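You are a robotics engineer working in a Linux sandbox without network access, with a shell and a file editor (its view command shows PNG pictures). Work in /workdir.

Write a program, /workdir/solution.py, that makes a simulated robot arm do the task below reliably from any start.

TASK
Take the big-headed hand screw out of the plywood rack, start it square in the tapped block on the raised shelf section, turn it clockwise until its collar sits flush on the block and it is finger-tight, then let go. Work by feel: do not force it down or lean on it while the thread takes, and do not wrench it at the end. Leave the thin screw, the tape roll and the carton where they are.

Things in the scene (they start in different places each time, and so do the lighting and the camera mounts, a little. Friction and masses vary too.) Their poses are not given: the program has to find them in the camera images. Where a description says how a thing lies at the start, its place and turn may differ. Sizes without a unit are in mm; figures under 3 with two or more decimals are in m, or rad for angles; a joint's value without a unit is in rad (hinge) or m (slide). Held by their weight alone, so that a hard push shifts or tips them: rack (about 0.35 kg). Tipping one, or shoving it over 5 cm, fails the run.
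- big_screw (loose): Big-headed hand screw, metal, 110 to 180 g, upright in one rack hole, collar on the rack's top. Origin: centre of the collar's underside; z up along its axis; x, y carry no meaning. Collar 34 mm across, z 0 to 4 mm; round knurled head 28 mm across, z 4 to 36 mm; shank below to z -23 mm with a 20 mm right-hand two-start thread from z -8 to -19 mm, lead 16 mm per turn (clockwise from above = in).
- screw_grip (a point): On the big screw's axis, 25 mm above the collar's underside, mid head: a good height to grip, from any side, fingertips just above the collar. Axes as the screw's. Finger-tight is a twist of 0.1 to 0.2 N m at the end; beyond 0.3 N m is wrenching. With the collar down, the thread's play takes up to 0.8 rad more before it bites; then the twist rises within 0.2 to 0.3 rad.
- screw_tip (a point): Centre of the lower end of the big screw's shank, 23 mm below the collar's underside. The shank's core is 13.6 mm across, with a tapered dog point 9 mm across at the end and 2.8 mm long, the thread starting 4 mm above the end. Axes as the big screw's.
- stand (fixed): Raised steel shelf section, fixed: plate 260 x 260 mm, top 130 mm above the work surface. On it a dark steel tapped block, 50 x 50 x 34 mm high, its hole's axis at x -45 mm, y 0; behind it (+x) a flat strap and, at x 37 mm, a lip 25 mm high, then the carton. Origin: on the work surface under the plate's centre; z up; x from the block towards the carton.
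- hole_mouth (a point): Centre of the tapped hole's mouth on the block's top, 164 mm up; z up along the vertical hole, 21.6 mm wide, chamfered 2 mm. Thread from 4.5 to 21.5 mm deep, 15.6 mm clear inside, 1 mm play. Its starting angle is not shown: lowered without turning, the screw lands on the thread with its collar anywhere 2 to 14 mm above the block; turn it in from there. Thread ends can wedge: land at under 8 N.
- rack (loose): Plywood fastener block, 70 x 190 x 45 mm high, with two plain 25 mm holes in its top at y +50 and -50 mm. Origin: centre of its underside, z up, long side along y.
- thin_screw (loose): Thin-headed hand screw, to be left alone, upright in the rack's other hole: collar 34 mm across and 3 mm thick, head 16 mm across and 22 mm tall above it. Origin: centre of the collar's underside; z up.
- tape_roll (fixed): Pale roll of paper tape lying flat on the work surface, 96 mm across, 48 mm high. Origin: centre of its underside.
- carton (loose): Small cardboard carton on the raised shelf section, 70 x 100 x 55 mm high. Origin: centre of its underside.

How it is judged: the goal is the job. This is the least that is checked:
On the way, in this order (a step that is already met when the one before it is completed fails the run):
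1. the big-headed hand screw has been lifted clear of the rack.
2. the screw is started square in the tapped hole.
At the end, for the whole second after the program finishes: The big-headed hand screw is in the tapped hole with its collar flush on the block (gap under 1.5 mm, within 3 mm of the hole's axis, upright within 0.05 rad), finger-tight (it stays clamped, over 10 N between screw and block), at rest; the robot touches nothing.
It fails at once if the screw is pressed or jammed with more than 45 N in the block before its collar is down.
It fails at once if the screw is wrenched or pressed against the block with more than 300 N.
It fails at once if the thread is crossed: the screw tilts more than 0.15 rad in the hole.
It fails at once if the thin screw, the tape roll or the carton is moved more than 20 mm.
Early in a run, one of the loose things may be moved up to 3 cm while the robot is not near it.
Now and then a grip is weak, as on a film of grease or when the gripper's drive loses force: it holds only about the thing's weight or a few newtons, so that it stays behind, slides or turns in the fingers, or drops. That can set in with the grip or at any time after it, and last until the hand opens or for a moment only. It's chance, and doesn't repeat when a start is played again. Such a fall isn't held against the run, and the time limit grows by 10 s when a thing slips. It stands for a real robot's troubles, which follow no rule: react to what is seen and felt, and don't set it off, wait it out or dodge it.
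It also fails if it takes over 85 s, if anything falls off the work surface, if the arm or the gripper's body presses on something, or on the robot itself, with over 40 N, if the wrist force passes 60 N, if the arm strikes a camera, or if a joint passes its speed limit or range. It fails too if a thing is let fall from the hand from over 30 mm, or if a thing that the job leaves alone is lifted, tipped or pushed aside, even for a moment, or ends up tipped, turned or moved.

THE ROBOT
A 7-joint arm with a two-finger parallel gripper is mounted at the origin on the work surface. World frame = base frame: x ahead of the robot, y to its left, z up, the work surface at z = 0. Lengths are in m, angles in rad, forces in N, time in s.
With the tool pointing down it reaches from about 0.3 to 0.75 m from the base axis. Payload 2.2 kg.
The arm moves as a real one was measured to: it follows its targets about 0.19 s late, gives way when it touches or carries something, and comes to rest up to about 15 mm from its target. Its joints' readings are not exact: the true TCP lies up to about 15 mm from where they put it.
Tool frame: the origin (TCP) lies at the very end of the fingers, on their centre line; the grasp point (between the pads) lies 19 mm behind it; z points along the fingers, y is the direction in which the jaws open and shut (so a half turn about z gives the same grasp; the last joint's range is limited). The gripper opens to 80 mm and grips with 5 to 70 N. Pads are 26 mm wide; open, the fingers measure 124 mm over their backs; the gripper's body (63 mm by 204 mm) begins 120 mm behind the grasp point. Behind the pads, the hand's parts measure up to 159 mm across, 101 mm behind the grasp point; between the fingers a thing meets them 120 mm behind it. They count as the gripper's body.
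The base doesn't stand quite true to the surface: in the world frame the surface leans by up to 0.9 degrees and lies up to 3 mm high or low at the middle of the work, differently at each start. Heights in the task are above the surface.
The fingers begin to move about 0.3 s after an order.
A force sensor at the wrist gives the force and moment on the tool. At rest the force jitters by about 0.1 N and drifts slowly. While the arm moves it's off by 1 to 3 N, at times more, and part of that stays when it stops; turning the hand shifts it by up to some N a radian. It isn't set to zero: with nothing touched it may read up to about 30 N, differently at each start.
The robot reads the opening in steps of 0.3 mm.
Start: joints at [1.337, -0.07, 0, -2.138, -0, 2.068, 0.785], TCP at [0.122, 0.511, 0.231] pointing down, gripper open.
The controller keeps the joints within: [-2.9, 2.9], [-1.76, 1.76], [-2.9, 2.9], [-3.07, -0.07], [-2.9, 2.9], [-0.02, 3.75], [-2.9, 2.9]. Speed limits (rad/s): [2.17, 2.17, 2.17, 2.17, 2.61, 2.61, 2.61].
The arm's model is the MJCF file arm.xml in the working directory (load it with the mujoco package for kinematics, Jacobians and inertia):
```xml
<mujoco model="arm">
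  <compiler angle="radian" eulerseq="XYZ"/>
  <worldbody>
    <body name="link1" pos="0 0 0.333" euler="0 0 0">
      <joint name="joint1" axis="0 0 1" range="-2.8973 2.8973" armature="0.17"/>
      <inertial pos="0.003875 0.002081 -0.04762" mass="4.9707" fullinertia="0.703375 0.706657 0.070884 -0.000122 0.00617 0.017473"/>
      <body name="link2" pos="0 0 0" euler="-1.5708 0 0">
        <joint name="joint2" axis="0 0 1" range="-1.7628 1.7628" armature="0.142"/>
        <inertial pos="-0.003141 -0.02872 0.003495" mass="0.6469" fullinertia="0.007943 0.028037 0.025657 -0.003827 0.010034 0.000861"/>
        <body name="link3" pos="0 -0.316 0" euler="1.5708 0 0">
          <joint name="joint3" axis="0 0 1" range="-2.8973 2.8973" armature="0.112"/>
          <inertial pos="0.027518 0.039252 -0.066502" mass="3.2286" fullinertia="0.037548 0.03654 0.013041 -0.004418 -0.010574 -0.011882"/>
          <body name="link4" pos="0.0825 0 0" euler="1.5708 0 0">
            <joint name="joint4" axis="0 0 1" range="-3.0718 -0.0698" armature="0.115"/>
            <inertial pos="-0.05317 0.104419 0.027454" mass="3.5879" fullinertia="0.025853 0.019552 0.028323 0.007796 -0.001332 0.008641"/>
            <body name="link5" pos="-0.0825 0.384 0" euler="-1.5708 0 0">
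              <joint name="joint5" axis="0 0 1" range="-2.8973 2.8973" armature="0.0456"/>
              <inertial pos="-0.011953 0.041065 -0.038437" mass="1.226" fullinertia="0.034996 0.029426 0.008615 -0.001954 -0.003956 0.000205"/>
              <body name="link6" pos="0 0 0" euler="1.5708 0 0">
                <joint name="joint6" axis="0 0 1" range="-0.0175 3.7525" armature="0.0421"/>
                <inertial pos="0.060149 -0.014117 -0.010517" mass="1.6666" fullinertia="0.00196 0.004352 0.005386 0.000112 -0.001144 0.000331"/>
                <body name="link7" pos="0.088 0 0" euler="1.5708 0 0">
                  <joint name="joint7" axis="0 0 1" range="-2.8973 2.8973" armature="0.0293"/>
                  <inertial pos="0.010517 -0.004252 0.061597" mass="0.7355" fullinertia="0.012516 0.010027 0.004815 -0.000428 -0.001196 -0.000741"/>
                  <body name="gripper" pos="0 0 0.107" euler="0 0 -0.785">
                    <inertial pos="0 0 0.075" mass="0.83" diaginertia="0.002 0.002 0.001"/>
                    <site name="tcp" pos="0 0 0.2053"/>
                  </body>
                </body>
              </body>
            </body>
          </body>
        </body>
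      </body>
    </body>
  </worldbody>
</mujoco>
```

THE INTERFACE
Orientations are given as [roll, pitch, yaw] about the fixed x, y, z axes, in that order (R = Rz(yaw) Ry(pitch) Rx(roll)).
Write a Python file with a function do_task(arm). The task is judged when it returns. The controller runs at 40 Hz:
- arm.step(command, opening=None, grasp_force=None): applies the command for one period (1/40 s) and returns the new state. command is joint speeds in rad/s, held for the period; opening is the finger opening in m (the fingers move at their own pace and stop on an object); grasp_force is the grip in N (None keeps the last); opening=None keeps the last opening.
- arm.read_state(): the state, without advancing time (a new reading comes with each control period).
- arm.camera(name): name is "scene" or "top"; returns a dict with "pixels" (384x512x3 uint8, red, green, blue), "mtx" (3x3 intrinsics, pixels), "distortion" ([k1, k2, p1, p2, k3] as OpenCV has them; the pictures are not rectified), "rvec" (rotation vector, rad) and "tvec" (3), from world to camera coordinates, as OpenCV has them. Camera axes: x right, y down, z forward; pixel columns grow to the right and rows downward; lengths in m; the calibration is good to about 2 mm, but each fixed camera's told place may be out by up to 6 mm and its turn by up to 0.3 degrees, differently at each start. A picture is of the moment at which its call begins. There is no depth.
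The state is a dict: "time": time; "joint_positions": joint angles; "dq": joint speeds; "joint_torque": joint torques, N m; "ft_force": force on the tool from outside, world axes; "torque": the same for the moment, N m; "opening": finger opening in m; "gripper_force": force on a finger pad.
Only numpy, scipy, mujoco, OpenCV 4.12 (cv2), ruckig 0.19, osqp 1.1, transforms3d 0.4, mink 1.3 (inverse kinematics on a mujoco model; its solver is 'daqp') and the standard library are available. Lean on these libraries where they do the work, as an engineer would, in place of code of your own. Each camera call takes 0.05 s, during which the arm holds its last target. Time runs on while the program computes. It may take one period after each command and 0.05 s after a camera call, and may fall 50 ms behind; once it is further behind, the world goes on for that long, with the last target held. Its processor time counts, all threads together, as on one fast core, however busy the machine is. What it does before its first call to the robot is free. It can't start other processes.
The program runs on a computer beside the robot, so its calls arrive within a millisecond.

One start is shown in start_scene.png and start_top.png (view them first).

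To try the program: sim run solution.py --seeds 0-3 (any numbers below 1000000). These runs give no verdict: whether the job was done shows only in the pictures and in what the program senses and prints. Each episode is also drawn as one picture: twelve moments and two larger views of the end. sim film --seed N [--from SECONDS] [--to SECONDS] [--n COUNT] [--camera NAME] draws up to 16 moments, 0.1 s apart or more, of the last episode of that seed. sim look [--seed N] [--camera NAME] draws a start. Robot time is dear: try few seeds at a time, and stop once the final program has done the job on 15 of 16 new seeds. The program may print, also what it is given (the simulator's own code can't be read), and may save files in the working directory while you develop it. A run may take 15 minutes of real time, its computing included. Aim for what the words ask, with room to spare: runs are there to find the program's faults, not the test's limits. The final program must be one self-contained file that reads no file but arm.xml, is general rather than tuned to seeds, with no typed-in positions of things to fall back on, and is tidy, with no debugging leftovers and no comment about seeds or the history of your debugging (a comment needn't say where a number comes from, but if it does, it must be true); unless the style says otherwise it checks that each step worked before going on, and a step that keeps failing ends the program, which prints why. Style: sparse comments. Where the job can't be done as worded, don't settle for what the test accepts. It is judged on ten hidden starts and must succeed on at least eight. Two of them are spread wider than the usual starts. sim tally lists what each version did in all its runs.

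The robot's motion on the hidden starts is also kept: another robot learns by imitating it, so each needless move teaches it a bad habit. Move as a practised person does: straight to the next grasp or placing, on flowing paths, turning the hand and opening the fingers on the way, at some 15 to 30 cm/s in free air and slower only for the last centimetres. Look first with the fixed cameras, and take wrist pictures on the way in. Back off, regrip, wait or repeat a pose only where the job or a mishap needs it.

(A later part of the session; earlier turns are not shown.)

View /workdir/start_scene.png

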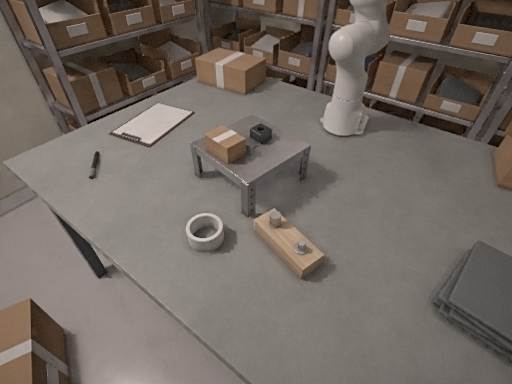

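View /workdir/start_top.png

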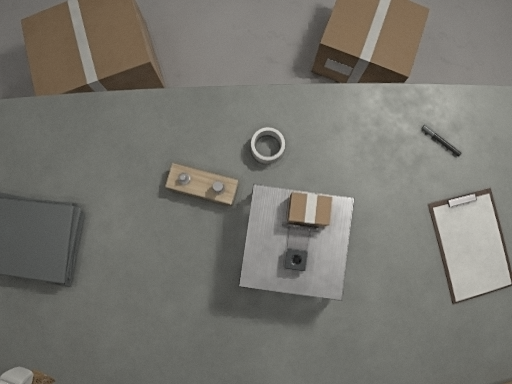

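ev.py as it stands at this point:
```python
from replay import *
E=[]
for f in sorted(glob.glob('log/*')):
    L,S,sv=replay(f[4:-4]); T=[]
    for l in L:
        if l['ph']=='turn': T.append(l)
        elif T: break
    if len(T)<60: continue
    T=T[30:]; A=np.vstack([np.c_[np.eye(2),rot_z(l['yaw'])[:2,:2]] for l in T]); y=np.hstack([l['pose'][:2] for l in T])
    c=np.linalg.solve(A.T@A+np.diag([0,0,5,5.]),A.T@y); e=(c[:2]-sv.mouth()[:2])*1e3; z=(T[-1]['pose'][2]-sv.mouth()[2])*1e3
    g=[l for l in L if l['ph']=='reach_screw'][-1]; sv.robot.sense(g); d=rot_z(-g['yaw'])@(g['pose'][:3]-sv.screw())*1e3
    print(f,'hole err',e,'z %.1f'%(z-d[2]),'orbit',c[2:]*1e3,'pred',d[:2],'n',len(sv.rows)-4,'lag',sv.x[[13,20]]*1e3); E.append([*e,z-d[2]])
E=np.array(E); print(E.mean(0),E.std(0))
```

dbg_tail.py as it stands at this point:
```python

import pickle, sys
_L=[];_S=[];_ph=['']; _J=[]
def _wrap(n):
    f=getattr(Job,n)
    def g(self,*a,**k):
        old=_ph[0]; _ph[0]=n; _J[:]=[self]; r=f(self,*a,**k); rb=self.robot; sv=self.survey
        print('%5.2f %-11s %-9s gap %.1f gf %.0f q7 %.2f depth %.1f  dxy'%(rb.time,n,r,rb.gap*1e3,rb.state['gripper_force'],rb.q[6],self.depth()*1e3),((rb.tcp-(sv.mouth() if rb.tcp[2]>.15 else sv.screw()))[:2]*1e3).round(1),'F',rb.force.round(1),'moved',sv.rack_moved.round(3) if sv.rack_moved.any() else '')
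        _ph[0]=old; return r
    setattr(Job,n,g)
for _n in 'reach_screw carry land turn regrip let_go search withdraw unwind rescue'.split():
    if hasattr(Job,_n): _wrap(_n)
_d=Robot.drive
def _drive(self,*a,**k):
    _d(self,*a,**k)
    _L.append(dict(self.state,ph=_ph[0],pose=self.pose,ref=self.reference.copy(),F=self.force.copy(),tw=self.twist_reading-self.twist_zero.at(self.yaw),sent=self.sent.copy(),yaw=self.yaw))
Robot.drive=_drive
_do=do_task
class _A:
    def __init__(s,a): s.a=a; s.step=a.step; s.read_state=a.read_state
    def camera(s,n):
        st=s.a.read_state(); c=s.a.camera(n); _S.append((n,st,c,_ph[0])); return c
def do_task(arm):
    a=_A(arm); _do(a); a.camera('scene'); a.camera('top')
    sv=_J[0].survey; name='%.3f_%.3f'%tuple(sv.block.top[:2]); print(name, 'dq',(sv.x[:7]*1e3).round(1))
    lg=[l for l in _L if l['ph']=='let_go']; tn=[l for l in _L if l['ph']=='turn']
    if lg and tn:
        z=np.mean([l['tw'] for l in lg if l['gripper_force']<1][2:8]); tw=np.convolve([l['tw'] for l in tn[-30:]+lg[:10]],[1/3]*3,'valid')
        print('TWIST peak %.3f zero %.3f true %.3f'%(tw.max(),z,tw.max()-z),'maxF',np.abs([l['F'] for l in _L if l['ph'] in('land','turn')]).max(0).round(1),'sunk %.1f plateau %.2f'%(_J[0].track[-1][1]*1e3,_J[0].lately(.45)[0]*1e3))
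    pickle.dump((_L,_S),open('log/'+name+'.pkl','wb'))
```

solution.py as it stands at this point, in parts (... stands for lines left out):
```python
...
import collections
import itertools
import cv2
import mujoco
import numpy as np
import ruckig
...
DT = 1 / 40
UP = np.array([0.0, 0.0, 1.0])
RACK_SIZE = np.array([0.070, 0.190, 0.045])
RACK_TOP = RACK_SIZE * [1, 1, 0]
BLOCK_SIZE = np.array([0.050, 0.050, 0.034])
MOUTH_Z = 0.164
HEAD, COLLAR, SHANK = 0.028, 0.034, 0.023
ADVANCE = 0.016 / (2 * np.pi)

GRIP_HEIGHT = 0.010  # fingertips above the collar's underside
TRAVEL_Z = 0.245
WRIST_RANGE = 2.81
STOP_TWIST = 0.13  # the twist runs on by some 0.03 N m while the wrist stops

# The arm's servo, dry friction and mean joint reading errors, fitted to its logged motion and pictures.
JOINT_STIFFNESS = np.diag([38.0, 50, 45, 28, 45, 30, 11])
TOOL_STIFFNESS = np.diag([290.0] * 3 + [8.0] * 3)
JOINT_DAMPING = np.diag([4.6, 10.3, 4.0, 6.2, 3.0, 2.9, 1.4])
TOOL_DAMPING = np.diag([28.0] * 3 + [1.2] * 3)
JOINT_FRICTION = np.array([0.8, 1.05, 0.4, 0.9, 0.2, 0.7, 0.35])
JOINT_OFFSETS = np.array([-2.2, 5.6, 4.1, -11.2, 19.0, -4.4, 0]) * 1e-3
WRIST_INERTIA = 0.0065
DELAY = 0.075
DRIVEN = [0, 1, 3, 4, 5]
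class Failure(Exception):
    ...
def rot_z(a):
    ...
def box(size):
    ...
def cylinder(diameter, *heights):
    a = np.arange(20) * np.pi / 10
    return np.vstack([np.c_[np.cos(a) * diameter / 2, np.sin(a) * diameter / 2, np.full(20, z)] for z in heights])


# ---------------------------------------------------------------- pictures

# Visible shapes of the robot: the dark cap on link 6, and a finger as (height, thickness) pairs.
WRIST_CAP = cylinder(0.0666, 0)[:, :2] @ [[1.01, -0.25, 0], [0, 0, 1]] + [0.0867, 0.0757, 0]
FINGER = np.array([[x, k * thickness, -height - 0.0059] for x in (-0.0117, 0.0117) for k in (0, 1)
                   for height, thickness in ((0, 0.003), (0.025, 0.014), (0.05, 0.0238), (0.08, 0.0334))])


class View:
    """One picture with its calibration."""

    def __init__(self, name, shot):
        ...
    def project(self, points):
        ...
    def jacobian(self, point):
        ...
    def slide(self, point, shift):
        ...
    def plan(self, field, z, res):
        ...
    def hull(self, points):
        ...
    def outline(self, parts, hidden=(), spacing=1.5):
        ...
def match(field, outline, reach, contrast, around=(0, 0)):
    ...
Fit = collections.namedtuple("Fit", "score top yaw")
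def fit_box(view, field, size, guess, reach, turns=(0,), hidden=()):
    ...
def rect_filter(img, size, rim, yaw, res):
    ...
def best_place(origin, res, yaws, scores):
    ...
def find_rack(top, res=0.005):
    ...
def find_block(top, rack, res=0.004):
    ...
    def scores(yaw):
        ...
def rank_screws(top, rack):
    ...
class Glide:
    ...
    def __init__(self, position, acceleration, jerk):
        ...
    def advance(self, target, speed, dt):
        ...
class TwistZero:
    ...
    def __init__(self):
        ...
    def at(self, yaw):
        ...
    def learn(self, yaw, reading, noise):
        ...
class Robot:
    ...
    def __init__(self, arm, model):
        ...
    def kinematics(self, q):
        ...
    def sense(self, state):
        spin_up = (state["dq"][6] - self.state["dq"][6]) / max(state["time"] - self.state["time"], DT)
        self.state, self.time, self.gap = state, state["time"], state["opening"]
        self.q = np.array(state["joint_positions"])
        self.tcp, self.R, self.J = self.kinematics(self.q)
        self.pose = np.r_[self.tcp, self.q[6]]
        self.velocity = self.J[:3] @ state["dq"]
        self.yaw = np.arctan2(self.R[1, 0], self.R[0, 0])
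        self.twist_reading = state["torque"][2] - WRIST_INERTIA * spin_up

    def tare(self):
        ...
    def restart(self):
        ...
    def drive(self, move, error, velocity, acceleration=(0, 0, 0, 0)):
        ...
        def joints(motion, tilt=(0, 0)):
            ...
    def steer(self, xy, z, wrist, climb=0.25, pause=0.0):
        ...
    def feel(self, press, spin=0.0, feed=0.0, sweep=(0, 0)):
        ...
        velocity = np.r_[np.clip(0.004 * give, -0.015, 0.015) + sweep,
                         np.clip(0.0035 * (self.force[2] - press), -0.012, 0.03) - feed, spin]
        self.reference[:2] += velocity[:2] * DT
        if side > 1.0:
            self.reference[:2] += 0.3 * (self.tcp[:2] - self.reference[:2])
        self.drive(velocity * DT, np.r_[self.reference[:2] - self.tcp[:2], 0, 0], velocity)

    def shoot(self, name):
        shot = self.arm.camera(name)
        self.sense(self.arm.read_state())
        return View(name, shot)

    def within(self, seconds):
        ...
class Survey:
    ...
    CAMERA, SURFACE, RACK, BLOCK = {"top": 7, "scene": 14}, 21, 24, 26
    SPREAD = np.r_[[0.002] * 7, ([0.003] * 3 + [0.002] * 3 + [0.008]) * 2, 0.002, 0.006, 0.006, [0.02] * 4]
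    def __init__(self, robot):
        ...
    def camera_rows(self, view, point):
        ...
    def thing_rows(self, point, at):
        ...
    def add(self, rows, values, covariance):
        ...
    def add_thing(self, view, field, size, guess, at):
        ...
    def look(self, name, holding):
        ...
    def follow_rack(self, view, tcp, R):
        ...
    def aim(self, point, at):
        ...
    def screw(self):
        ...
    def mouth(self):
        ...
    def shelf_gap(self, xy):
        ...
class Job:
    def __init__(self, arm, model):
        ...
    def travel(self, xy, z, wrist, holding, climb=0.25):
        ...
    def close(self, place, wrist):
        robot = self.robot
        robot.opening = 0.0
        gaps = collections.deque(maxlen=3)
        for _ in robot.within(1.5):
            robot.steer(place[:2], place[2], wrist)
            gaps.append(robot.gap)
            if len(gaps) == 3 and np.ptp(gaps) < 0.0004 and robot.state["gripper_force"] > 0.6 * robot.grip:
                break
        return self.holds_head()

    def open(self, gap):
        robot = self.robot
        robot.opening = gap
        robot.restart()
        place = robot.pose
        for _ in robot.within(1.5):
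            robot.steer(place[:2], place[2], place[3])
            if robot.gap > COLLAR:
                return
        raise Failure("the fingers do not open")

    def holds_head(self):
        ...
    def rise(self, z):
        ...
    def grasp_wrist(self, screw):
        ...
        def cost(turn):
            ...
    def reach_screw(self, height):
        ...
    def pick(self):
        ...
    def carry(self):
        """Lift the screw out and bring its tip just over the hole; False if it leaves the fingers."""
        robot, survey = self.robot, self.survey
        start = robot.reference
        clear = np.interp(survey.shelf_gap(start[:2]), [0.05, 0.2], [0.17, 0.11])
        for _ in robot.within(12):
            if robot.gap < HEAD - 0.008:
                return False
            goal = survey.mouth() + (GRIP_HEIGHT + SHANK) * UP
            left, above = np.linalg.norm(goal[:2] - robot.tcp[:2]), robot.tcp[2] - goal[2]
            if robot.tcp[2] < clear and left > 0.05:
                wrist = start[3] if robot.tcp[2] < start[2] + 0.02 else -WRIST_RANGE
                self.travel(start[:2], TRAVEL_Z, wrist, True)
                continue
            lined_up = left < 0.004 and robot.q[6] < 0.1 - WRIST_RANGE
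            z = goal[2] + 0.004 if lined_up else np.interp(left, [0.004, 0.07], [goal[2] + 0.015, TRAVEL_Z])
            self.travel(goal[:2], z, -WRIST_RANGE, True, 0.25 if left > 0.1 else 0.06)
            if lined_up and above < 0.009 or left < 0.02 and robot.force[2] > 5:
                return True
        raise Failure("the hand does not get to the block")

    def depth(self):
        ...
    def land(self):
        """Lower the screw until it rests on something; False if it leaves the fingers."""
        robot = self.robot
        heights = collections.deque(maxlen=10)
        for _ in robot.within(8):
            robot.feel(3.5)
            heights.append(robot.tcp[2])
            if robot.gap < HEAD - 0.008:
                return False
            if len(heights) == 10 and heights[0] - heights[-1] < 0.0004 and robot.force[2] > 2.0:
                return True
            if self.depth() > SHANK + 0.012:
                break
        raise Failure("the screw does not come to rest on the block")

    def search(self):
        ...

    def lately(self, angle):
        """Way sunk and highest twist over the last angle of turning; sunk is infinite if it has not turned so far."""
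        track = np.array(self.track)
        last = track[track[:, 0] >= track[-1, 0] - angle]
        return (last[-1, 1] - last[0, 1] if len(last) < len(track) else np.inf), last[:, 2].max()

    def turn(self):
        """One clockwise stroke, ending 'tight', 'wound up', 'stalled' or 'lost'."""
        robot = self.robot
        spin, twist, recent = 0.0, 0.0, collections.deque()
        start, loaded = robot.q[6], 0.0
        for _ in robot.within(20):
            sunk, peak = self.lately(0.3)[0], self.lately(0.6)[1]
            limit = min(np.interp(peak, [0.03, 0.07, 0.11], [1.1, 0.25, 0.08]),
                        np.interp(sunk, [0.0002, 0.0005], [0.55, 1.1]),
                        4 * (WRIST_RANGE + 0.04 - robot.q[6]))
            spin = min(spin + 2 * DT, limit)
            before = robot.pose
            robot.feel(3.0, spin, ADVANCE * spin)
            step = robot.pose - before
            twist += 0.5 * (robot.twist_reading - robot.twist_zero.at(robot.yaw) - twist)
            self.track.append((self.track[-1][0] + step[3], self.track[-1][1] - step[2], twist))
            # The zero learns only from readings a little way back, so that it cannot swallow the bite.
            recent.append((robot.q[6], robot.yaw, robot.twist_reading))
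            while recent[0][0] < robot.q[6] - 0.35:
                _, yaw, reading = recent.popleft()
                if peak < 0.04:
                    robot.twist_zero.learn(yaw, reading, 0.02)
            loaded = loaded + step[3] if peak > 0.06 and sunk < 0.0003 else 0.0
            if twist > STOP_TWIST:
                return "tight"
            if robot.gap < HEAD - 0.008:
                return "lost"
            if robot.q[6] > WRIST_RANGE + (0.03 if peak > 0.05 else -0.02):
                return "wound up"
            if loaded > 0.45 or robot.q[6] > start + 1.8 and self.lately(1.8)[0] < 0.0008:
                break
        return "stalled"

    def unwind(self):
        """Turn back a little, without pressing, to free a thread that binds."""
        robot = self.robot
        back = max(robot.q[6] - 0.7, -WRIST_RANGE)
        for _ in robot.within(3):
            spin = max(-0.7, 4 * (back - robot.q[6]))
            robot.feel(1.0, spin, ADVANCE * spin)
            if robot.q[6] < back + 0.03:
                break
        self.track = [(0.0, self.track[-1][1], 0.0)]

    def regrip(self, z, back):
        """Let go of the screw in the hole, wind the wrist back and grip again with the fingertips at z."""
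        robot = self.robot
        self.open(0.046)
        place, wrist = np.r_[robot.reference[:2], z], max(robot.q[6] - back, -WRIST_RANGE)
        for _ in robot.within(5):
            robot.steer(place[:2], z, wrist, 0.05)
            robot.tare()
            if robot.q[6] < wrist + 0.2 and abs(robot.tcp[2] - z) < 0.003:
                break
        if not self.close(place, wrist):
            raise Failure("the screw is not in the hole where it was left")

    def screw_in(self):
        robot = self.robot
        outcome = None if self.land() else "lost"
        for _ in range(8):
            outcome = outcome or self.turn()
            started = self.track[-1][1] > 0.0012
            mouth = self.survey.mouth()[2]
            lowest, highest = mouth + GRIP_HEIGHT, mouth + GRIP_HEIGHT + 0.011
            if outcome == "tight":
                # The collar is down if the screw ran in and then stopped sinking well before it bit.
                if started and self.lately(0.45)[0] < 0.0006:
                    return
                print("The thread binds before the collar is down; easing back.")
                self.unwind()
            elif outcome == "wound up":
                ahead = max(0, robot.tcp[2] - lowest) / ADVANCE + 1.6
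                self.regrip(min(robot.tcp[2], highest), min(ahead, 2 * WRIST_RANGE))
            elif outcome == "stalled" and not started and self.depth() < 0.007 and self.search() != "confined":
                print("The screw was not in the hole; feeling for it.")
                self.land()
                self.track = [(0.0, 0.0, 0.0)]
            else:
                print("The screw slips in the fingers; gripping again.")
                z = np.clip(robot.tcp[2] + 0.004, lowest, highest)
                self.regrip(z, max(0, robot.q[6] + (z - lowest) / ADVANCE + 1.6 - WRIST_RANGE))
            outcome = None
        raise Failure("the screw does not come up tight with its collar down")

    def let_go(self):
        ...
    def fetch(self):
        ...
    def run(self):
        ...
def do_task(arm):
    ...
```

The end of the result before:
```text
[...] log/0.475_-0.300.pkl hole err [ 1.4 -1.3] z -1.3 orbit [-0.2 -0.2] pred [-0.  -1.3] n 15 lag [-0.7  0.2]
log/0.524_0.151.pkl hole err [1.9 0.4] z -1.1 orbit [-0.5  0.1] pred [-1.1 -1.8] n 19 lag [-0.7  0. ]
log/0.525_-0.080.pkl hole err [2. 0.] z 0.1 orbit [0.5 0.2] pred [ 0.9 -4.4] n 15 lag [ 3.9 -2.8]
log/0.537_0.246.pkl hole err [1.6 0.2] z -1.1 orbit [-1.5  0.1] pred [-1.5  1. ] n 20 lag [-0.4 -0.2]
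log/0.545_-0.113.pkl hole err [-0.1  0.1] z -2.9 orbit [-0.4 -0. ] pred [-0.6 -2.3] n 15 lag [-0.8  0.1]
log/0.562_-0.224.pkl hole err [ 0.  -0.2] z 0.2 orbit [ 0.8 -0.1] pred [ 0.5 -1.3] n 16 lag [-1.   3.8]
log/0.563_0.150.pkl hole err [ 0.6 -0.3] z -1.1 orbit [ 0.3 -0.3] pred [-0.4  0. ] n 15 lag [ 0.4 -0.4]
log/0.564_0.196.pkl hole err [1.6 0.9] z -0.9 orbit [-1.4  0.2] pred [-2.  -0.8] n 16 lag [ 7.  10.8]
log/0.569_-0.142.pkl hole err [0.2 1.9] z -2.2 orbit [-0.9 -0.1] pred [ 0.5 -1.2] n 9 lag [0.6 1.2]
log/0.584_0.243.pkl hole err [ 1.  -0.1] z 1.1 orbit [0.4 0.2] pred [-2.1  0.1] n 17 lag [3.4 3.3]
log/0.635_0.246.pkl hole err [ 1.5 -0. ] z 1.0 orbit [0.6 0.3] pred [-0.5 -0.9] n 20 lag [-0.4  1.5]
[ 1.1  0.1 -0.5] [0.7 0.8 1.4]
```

```bash
cd /workdir; sed -i 's/\[0.0867, 0.0757, 0\]/[0.088, 0.0757, 0]/; s/-height - 0.0059/-height - 0.005/' solution.py; python ev.py | tail -1
python - <<'E'
s=open('solution.py').read()
s=s.replace("GRIP_HEIGHT = 0.010","GRIP_HEIGHT = 0.009")
s=s.replace('''        robot.opening = gap
        robot.restart()
        place = robot.pose
        for _ in robot.within(1.5):
            robot.steer(place[:2], place[2], place[3])
            if robot.gap > COLLAR:''','''        robot.opening = gap
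        robot.restart()
        robot.unload()
        place = robot.pose
        for _ in robot.within(1.5):
            robot.steer(place[:2], place[2], place[3])
            if robot.gap > COLLAR:''')
s=s.replace('''    def shoot(self, name):''','''    def unload(self):
        """Relax the arm's spring, so that the hand does not sink when it stops pressing."""
        self.drive(np.r_[np.clip(self.force, -5, 5) / 900, 0], np.zeros(4), np.zeros(4))

    def shoot(self, name):''')
s=s.replace('''        self.velocity = self.J[:3] @ state["dq"]\n''','''        self.squeezing = state["gripper_force"] > 0.6 * self.grip\n''')
s=s.replace('''robot.state["gripper_force"] > 0.6 * robot.grip''','robot.squeezing')
a=s.index("    def turn(self):"); b=s.index("    def unwind")
s=s[:a]+'''    def started(self):
        return self.track[-1][1] > 0.0012

    def spin_limit(self):
        """Brisk while the screw runs in, slow once the collar may be down, creeping as it bites."""
        limit = np.interp(self.lately(0.6)[1], [0.03, 0.07, 0.11], [1.1, 0.2, 0.08])
        if self.started() or self.depth() > SHANK - 0.006:
            limit = min(limit, np.interp(self.lately(0.25)[0], [0.0001, 0.0004], [0.55, 1.1]),
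                        np.interp(self.lately(0.45)[0], [0.0003, 0.0007], [0.27, 1.1]))
        return min(limit, 4 * (WRIST_RANGE + 0.04 - self.robot.q[6]))

    def turn(self):
        """One clockwise stroke, ending 'tight', 'wound up', 'stalled' or 'slipping'."""
        robot = self.robot
        spin, twist, recent = 0.0, 0.0, collections.deque()
        start, loaded = robot.q[6], 0.0
        for _ in robot.within(20):
            spin = min(spin + 2 * DT, self.spin_limit())
            before = robot.pose
            robot.feel(3.0 if robot.squeezing else 1.0, spin, ADVANCE * spin)
            step = robot.pose - before
            twist += 0.5 * (robot.twist_reading - robot.twist_zero.at(robot.yaw) - twist)
            self.track.append((self.track[-1][0] + step[3], self.track[-1][1] - step[2], twist))
            sunk, peak = self.lately(0.3)[0], self.lately(0.6)[1]
            # The zero learns only from readings a little way back, so that it cannot swallow the bite.
            recent.append((robot.q[6], robot.yaw, robot.twist_reading))
            while recent[0][0] < robot.q[6] - 0.35:
                _, yaw, reading = recent.popleft()
                if peak < 0.04 and sunk > 0.0003:
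                    robot.twist_zero.learn(yaw, reading, 0.02)
            loaded = loaded + step[3] if peak > 0.07 and sunk < 0.0003 else 0.0
            if twist > STOP_TWIST:
                return "tight"
            # A weak grip is kept until the thread has taken and will hold the screw upright.
            weak = not robot.squeezing and self.track[-1][0] > 1.5 or self.depth() > SHANK + 0.006
            if weak or robot.gap < HEAD - 0.008 or loaded > 0.45:
                return "slipping"
            if robot.q[6] > WRIST_RANGE + (0.03 if peak > 0.05 else -0.02):
                return "wound up"
            patience = 1.3 if self.started() else 2.0
            if robot.q[6] > start + patience and self.lately(patience)[0] < 0.0007:
                break
        return "stalled"

'''+s[b:]
s=s.replace('''        outcome = None if self.land() else "lost"''','''        outcome = None if self.land() else "slipping"''')
s=s.replace("            started = self.track[-1][1] > 0.0012\n","").replace("if started and self","if self.started() and self").replace("and not started and","and not self.started() and")
s=s.replace("self.regrip(min(robot.tcp[2], highest), min(ahead, 2 * WRIST_RANGE))","self.regrip(np.clip(robot.tcp[2], lowest, highest), ahead)")
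s=s.replace("        self.open(0.046)\n","        self.open(0.044 if back > 0 else 0.038)\n")
s=s.replace('''            robot.feel(3.5)
''','''            robot.feel(3.5 if robot.squeezing else 2.0)
''').replace("robot.force[2] > 2.0:","robot.force[2] > (2.0 if robot.squeezing else 1.0):")
s=s.replace('''            if self.depth() > SHANK + 0.012:
                break
''','''            if self.depth() > SHANK + 0.003:
                return False
''').replace('False if it leaves the fingers."""\n        robot = self.robot\n        heights','False if it slides in the fingers instead."""\n        robot = self.robot\n        heights')
open('solution.py','w').write(s)
s=open('dbg_tail.py').read()
s=s.replace("        print('%5.2f %-11s","        if n not in 'let_go': print('%5.2f %-11s").replace("'moved',sv.rack_moved.round(3) if","'moved %s'%sv.rack_moved.round(3) if")
s=s.replace("    pickle.dump","""    wk=[l['time'] for i,l in enumerate(_L) if l['ph'] in('carry','land','turn','search') and l['gripper_force']<18]
    if wk: print('WEAK',wk[0],wk[-1],len(wk))
    pickle.dump""")
open('dbg_tail.py','w').write(s)
E
cat > go.sh <<'E'
cd /workdir; cat solution.py dbg_tail.py > dbg.py; sim run dbg.py --seeds $1 | grep -v -e drawn -e printed: | sed 's/(forces smoothed.*limit)//; s/ dq \[.*//' | tee -a runs.txt
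E
sh go.sh 15-30
```

```text
[ 0.2 -0.  -0.4] [0.7 0.8 1.4]
seed 15: ran (21.63 s, 0.11 s of it while the program computed)
  peaks : {'wrist_N': 4.59, 'joint_speed': 0.61}
     5.16 reach_screw True      gap 25.2 gf 30 q7 -2.00 depth 146.8  dxy [-0.2 -0. ] F [ 0.2 -0.5  0.6] 
     8.96 carry       True      gap 24.7 gf 20 q7 -2.81 depth -6.7  dxy [-0.4  0.1] F [ 0.1 -0.3 -0.5] 
    11.08 land        True      gap 24.7 gf 20 q7 -2.81 depth 14.1  dxy [ 0.7 -0.1] F [ 0.  -0.3  2. ] 
    16.11 turn        tight     gap 23.9 gf 30 q7 1.19 depth 23.8  dxy [ 1.  -0.7] F [-2.6  0.4  4.8] 
    The thread binds before the collar is down; easing back.
    17.23 unwind      None      gap 23.9 gf 30 q7 0.52 depth 23.5  dxy [ 1.5 -1.3] F [ 0.1 -0.2  0.7] 
    18.96 turn        tight     gap 23.9 gf 30 q7 1.18 depth 23.7  dxy [ 0.9 -0.6] F [-1.2 -1.1  3.4] 
    The screw is in, finger-tight.
    0.457_0.276
    TWIST peak 0.131 zero -0.022 true 0.153 maxF [2.6 1.4 4.8] sunk 9.9 plateau -0.05
seed 16: ran (17.22 s, 0.1 s of it while the program computed)
  peaks : {'wrist_N': 3.34, 'joint_speed': 0.6}
     3.58 reach_screw True      gap 25.2 gf 30 q7 -0.59 depth 142.7  dxy [0. 0.] F [-0.2 -0.5 -0.1] 
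     6.88 carry       True      gap 23.9 gf 30 q7 -2.81 depth -7.1  dxy [-1.1 -0.7] F [ 0.3  0.1 -0.6] 
     8.60 land        True      gap 23.9 gf 30 q7 -2.81 depth 10.4  dxy [ 0.8 -0.2] F [-0.2  1.3  2.3] 
    14.47 turn        tight     gap 23.9 gf 30 q7 1.64 depth 19.7  dxy [1.2 1.3] F [-1.4  0.5  4.2] 
    The screw is in, finger-tight.
    0.471_-0.185
    TWIST peak 0.140 zero -0.004 true 0.144 maxF [1.7 1.3 4.3] sunk 9.3 plateau 0.06
    WEAK 5.2 5.25 3
seed 17: ran (19.47 s, 0.12 s of it while the program computed)
  peaks : {'wrist_N': 3.39, 'joint_speed': 0.61}
     5.27 reach_screw True      gap 25.2 gf 30 q7 -2.13 depth 147.9  dxy [-0.2 -0.1] F [-0.3  0.1  0.3] 
     9.34 carry       True      gap 25.2 gf 30 q7 -2.81 depth -7.1  dxy [0.4 0.2] F [ 0.5 -0.3 -0.4] 
    11.44 land        True      gap 25.2 gf 30 q7 -2.81 depth 13.6  dxy [0.2 0.1] F [-0.2 -0.6  2. ] 
    16.77 turn        tight     gap 25.2 gf 30 q7 1.10 depth 21.6  dxy [-1.  0.] F [ 0.1 -0.2  4.1] 
    The screw is in, finger-tight.
    0.483_0.306
    TWIST peak 0.136 zero -0.007 true 0.143 maxF [1.6 2.2 4.4] sunk 8.0 plateau 0.09
seed 18: ran (16.62 s, 0.12 s of it while the program computed)
  peaks : {'wrist_N': 6.24, 'joint_speed': 0.61}
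     3.84 reach_screw True      gap 25.2 gf 30 q7 -0.41 depth 142.1  dxy [ 0.1 -0.1] F [-0.7  0.1 -0.2] 
     7.12 carry       True      gap 25.2 gf 30 q7 -2.81 depth -6.9  dxy [-0.5 -0.7] F [-0.1 -0.2 -0.8] 
     9.57 land        True      gap 25.2 gf 30 q7 -2.81 depth 19.4  dxy [ 0.2 -0.3] F [-0.6 -0.2  3.1] 
    13.97 turn        tight     gap 25.2 gf 30 q7 0.10 depth 25.1  dxy [-2.8 -1.6] F [-0.6 -0.2  2.9] 
    The screw is in, finger-tight.
    0.499_-0.090
    TWIST peak 0.148 zero -0.007 true 0.155 maxF [4.3 1.5 5.7] sunk 5.6 plateau 0.14
seed 19: ran (24.01 s, 0.11 s of it while the program computed)
  peaks : {'wrist_N': 3.74, 'joint_speed': 0.61}
     4.26 reach_screw True      gap 25.2 gf 30 q7 -0.61 depth 139.8  dxy [0.1 0.3] F [-0.3 -0.3  0. ] 
     4.73 carry       False     gap 19.8 gf 0 q7 -0.61 depth 109.7  dxy [2.5 0.3] F [-0.3 -0.3  0.1] 
    The screw slipped out of the fingers.
     7.08 reach_screw True      gap 24.2 gf 30 q7 -0.63 depth 140.0  dxy [ 0.6 -1.4] F [ 0.7 -0.3 -1.1] 
    10.93 carry       True      gap 24.2 gf 30 q7 -2.81 depth -7.5  dxy [ 0.1 -0.7] F [ 0.5  0.4 -0.6] 
    13.26 land        True      gap 24.2 gf 30 q7 -2.81 depth 17.0  dxy [ 1.1 -0.6] F [ 0.7 -0.2  2. ] 
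    21.33 turn        tight     gap 24.2 gf 30 q7 2.77 depth 27.5  dxy [0.7 0.2] F [-0.1 -0.6  3. ] 
    The screw is in, finger-tight.
    0.487_-0.260
    TWIST peak 0.142 zero -0.007 true 0.149 maxF [2.4 1.7 4.2] sunk 10.5 plateau 0.22
    WEAK 4.4083 4.7333 12
seed 20: ran (18.3 s, 0.12 s of it while the program computed)
  peaks : {'wrist_N': 3.17, 'joint_speed': 0.62}
     3.67 reach_screw True      gap 25.2 gf 30 q7 -0.48 depth 146.1  dxy [-0.1  0.2] F [-0.3 -0.6  0.5] 
     7.45 carry       True      gap 25.2 gf 30 q7 -2.81 depth -7.5  dxy [-0.6 -0.4] F [ 0.3  0.5 -0.3] 
     9.32 land        True      gap 25.2 gf 30 q7 -2.81 depth 12.4  dxy [0.4 0.1] F [-0.5  0.4  2.6] 
    15.65 turn        tight     gap 25.2 gf 30 q7 1.88 depth 22.2  dxy [1.3 2.1] F [ 0.1 -0.1  2.8] 
    The screw is in, finger-tight.
    0.390_-0.260
    TWIST peak 0.139 zero -0.010 true 0.150 maxF [1.3 2.9 4.7] sunk 9.8 plateau 0.14
seed 21: ran (18.97 s, 0.12 s of it while the program computed)
  peaks : {'wrist_N': 3.01, 'joint_speed': 0.6}
     5.22 reach_screw True      gap 25.2 gf 30 q7 -2.16 depth 141.8  dxy [ 0.9 -0.1] F [0.  0.3 0.5] 
     8.89 carry       True      gap 25.2 gf 30 q7 -2.81 depth -5.8  dxy [-0.6  0.6] F [-0.8 -0.4 -0.7] 
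    11.62 land        True      gap 25.2 gf 30 q7 -2.81 depth 20.4  dxy [-0.3  0.1] F [-1.3 -0.   3. ] 
    16.19 turn        tight     gap 25.2 gf 30 q7 0.01 depth 25.5  dxy [1.4 1.9] F [0.3 0.5 2.6] 
    The screw is in, finger-tight.
    0.554_0.210
    TWIST peak 0.145 zero -0.022 true 0.167 maxF [1.7 1.5 4. ] sunk 5.1 plateau 0.16
seed 22: ran (24.89 s, 0.12 s of it while the program computed)
  peaks : {'wrist_N': 3.6, 'joint_speed': 0.61}
     3.92 reach_screw True      gap 25.2 gf 30 q7 -0.71 depth 142.7  dxy [-0.1 -0.4] F [ 0.2 -0.4 -0. ] 
     4.39 carry       False     gap 15.3 gf 0 q7 -0.71 depth 113.4  dxy [2.8 0.7] F [-0.2 -0.3 -1. ] 
    The screw slipped out of the fingers.
     6.74 reach_screw True      gap 23.9 gf 30 q7 -0.72 depth 142.4  dxy [ 0.5 -0.4] F [-0.2  0.1 -1.5] 
     9.84 carry       True      gap 23.9 gf 30 q7 -2.81 depth -6.1  dxy [-1.   0.4] F [-0.3 -0.2 -0.1] 
    11.64 land        True      gap 23.9 gf 30 q7 -2.81 depth 10.7  dxy [1.3 0.3] F [0.6 0.3 2. ] 
    18.87 turn        wound up  gap 23.9 gf 30 q7 2.84 depth 21.0  dxy [2.4 0.3] F [0.3 1.3 3.1] 
    21.84 regrip      None      gap 23.9 gf 30 q7 0.48 depth 21.0  dxy [ 2.3 -0.2] F [-0.3 -0.9  0.4] 
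    22.22 turn        tight     gap 23.9 gf 30 q7 0.51 depth 21.1  dxy [ 2.3 -0.3] F [-0.7  0.8  2.2] 
    The screw is in, finger-tight.
    0.487_-0.107
    TWIST peak 0.159 zero -0.001 true 0.160 maxF [2.1 1.9 4.7] sunk 10.5 plateau 0.23
    WEAK 4.0417 4.3917 13
seed 23: ran (18.13 s, 0.11 s of it while the program computed)
  peaks : {'wrist_N': 3.42, 'joint_speed': 0.62}
     4.56 reach_screw True      gap 25.2 gf 30 q7 -1.65 depth 142.6  dxy [-0.2 -0.3] F [-0.3  0.3 -0.1] 
     7.66 carry       True      gap 25.2 gf 30 q7 -2.81 depth -5.2  dxy [ 0.2 -0.2] F [ 0.3 -0.1 -1.2] 
     9.86 land        True      gap 25.2 gf 30 q7 -2.81 depth 17.1  dxy [0.3 0.2] F [-0.7 -1.2  2.1] 
    15.38 turn        tight     gap 25.2 gf 30 q7 0.89 depth 24.3  dxy [ 0.5 -0.1] F [-1.9 -0.5  4. ] 
    The screw is in, finger-tight.
    0.602_0.217
    TWIST peak 0.151 zero 0.000 true 0.151 maxF [1.9 2.2 4.2] sunk 7.2 plateau 0.03
seed 24: ran (19.26 s, 0.11 s of it while the program computed)
  peaks : {'wrist_N': 2.94, 'joint_speed': 0.6}
     4.08 reach_screw True      gap 25.2 gf 30 q7 -0.83 depth 139.6  dxy [ 0.  -0.2] F [-0.1 -0.5 -0.1] 
     7.46 carry       True      gap 25.2 gf 30 q7 -2.81 depth -5.0  dxy [-0.6  0.2] F [-0.1 -0.4 -0.7] 
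     9.76 land        True      gap 25.2 gf 30 q7 -2.81 depth 17.3  dxy [ 0.9 -0.9] F [-0.  -0.4  2.8] 
    16.61 turn        tight     gap 25.2 gf 30 q7 1.95 depth 27.3  dxy [ 0.3 -1. ] F [ 0.5 -0.6  3.1] 
    The screw is in, finger-tight.
    0.384_-0.197
    TWIST peak 0.145 zero -0.010 true 0.155 maxF [1.8 2.4 4.7] sunk 10.0 plateau 0.14
seed 25: ran (21.12 s, 0.12 s of it while the program computed)
  peaks : {'wrist_N': 3.4, 'joint_speed': 0.61}
     5.39 reach_screw True      gap 25.2 gf 30 q7 -2.25 depth 140.5  dxy [-0.3 -0.3] F [-0.2  0.4  0.7] 
     9.27 carry       True      gap 25.2 gf 30 q7 -2.81 depth -7.6  dxy [-0.8  0.2] F [-0.3 -0.4 -0.7] 
    11.42 land        True      gap 25.2 gf 30 q7 -2.81 depth 12.9  dxy [0.7 1. ] F [ 0.2 -0.1  2.3] 
    18.44 turn        tight     gap 25.2 gf 30 q7 2.47 depth 23.8  dxy [0.6 0.6] F [-0.2  1.1  3.6] 
    The screw is in, finger-tight.
    0.399_0.227
    TWIST peak 0.135 zero -0.010 true 0.145 maxF [2.1 1.9 4.2] sunk 10.9 plateau 0.12
seed 26: ran (21.91 s, 0.11 s of it while the program computed)
  peaks : {'wrist_N': 3.34, 'joint_speed': 0.61}
     4.83 reach_screw True      gap 25.2 gf 30 q7 -1.97 depth 143.3  dxy [-0.3 -0.7] F [-0.7 -0.5  0.4] 
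     5.31 carry       False     gap 17.7 gf 0 q7 -1.97 depth 113.4  dxy [ 3.6 -1. ] F [-0.1 -0.2 -0.2] 
    The screw slipped out of the fingers.
     7.66 reach_screw True      gap 24.2 gf 30 q7 -1.98 depth 143.7  dxy [0.2 0.2] F [ 0.1  0.1 -1.8] 
    10.61 carry       True      gap 24.2 gf 30 q7 -2.81 depth -7.1  dxy [-1.3  0.1] F [-0.3 -0.1 -0.2] 
    12.58 land        True      gap 24.2 gf 30 q7 -2.81 depth 15.5  dxy [0.2 0. ] F [-0.8 -0.3  2.1] 
    19.21 turn        tight     gap 24.2 gf 30 q7 2.24 depth 25.7  dxy [ 0.1 -0.1] F [0.  0.2 3.4] 
    The screw is in, finger-tight.
    0.469_0.075
    TWIST peak 0.148 zero -0.004 true 0.152 maxF [1.4 1.9 4.4] sunk 10.2 plateau 0.12
    WEAK 4.9833 5.3083 12
seed 27: ran (19.33 s, 0.11 s of it while the program computed)
  peaks : {'wrist_N': 3.31, 'joint_speed': 0.61}
     4.16 reach_screw True      gap 25.2 gf 30 q7 -0.61 depth 140.0  dxy [ 0.3 -0.3] F [-0.7 -0.   0.2] 
     7.86 carry       True      gap 24.2 gf 30 q7 -2.81 depth -7.8  dxy [-0.1 -0.7] F [ 0.3  0.1 -0.2] 
     9.88 land        True      gap 24.2 gf 30 q7 -2.81 depth 15.1  dxy [1.  0.6] F [-0.   1.6  2.4] 
    16.66 turn        tight     gap 24.2 gf 30 q7 1.79 depth 24.6  dxy [-1.   2.6] F [ 1.  -0.6  3. ] 
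    The screw is in, finger-tight.
    0.508_-0.218
    TWIST peak 0.141 zero -0.001 true 0.142 maxF [2.1 2.  4.5] sunk 9.5 plateau 0.23
    WEAK 6.4333 6.4833 3
seed 28: ran (17.83 s, 0.11 s of it while the program computed)
  peaks : {'wrist_N': 4.45, 'joint_speed': 0.61}
     5.08 reach_screw True      gap 25.2 gf 30 q7 -2.10 depth 142.8  dxy [0.4 1. ] F [-0.6  0.4  0.5] 
     8.46 carry       True      gap 25.2 gf 30 q7 -2.81 depth -5.1  dxy [-0.9  0.2] F [ 0.3 -0.  -0.9] 
    10.81 land        True      gap 25.2 gf 30 q7 -2.81 depth 18.2  dxy [ 0.3 -0.7] F [-1.1 -0.7  3.7] 
    15.13 turn        tight     gap 25.2 gf 30 q7 -0.15 depth 23.0  dxy [ 0.6 -0.7] F [-0.8 -1.   3.8] 
    The screw is in, finger-tight.
    0.484_0.158
    TWIST peak 0.142 zero -0.021 true 0.163 maxF [1.3 1.5 4.9] sunk 4.8 plateau 0.00
seed 29: ran (18.18 s, 0.11 s of it while the program computed)
  peaks : {'wrist_N': 3.22, 'joint_speed': 0.61}
     5.13 reach_screw True      gap 25.2 gf 30 q7 -2.04 depth 137.4  dxy [-0.2  0.2] F [-0.3  0.   0.5] 
     8.83 carry       True      gap 25.2 gf 30 q7 -2.81 depth -6.5  dxy [-0.1  0.4] F [ 0.  -0.4 -0.1] 
    11.38 land        True      gap 25.2 gf 30 q7 -2.81 depth 21.0  dxy [ 0.3 -0.4] F [-0.8 -1.1  3.3] 
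    15.53 turn        tight     gap 25.2 gf 30 q7 -0.19 depth 25.7  dxy [0.9 1.3] F [ 0.  -0.4  3.1] 
    The screw is in, finger-tight.
    0.441_0.225
    TWIST peak 0.133 zero -0.011 true 0.144 maxF [1.8 2.2 4.2] sunk 4.7 plateau -0.08
seed 30: ran (20.15 s, 0.1 s of it while the program computed)
  peaks : {'wrist_N': 3.06, 'joint_speed': 0.61}
     5.15 reach_screw True      gap 25.2 gf 30 q7 -2.09 depth 139.4  dxy [-0.4 -0.2] F [-0.3  0.2 -0.4] 
     8.72 carry       True      gap 25.2 gf 30 q7 -2.81 depth -7.5  dxy [-0.3 -0.4] F [ 0.4 -0.1 -0.3] 
    10.82 land        True      gap 25.2 gf 30 q7 -2.81 depth 13.8  dxy [-0.2  0.2] F [-1.  -0.1  2.5] 
    17.43 turn        tight     gap 25.2 gf 30 q7 1.92 depth 23.8  dxy [-0.7  1.9] F [-1.1 -0.2  3.7] 
    The screw is in, finger-tight.
    0.449_0.185
    TWIST peak 0.139 zero -0.007 true 0.146 maxF [1.8 1.8 4.1] sunk 10.0 plateau 0.20
16 run
```

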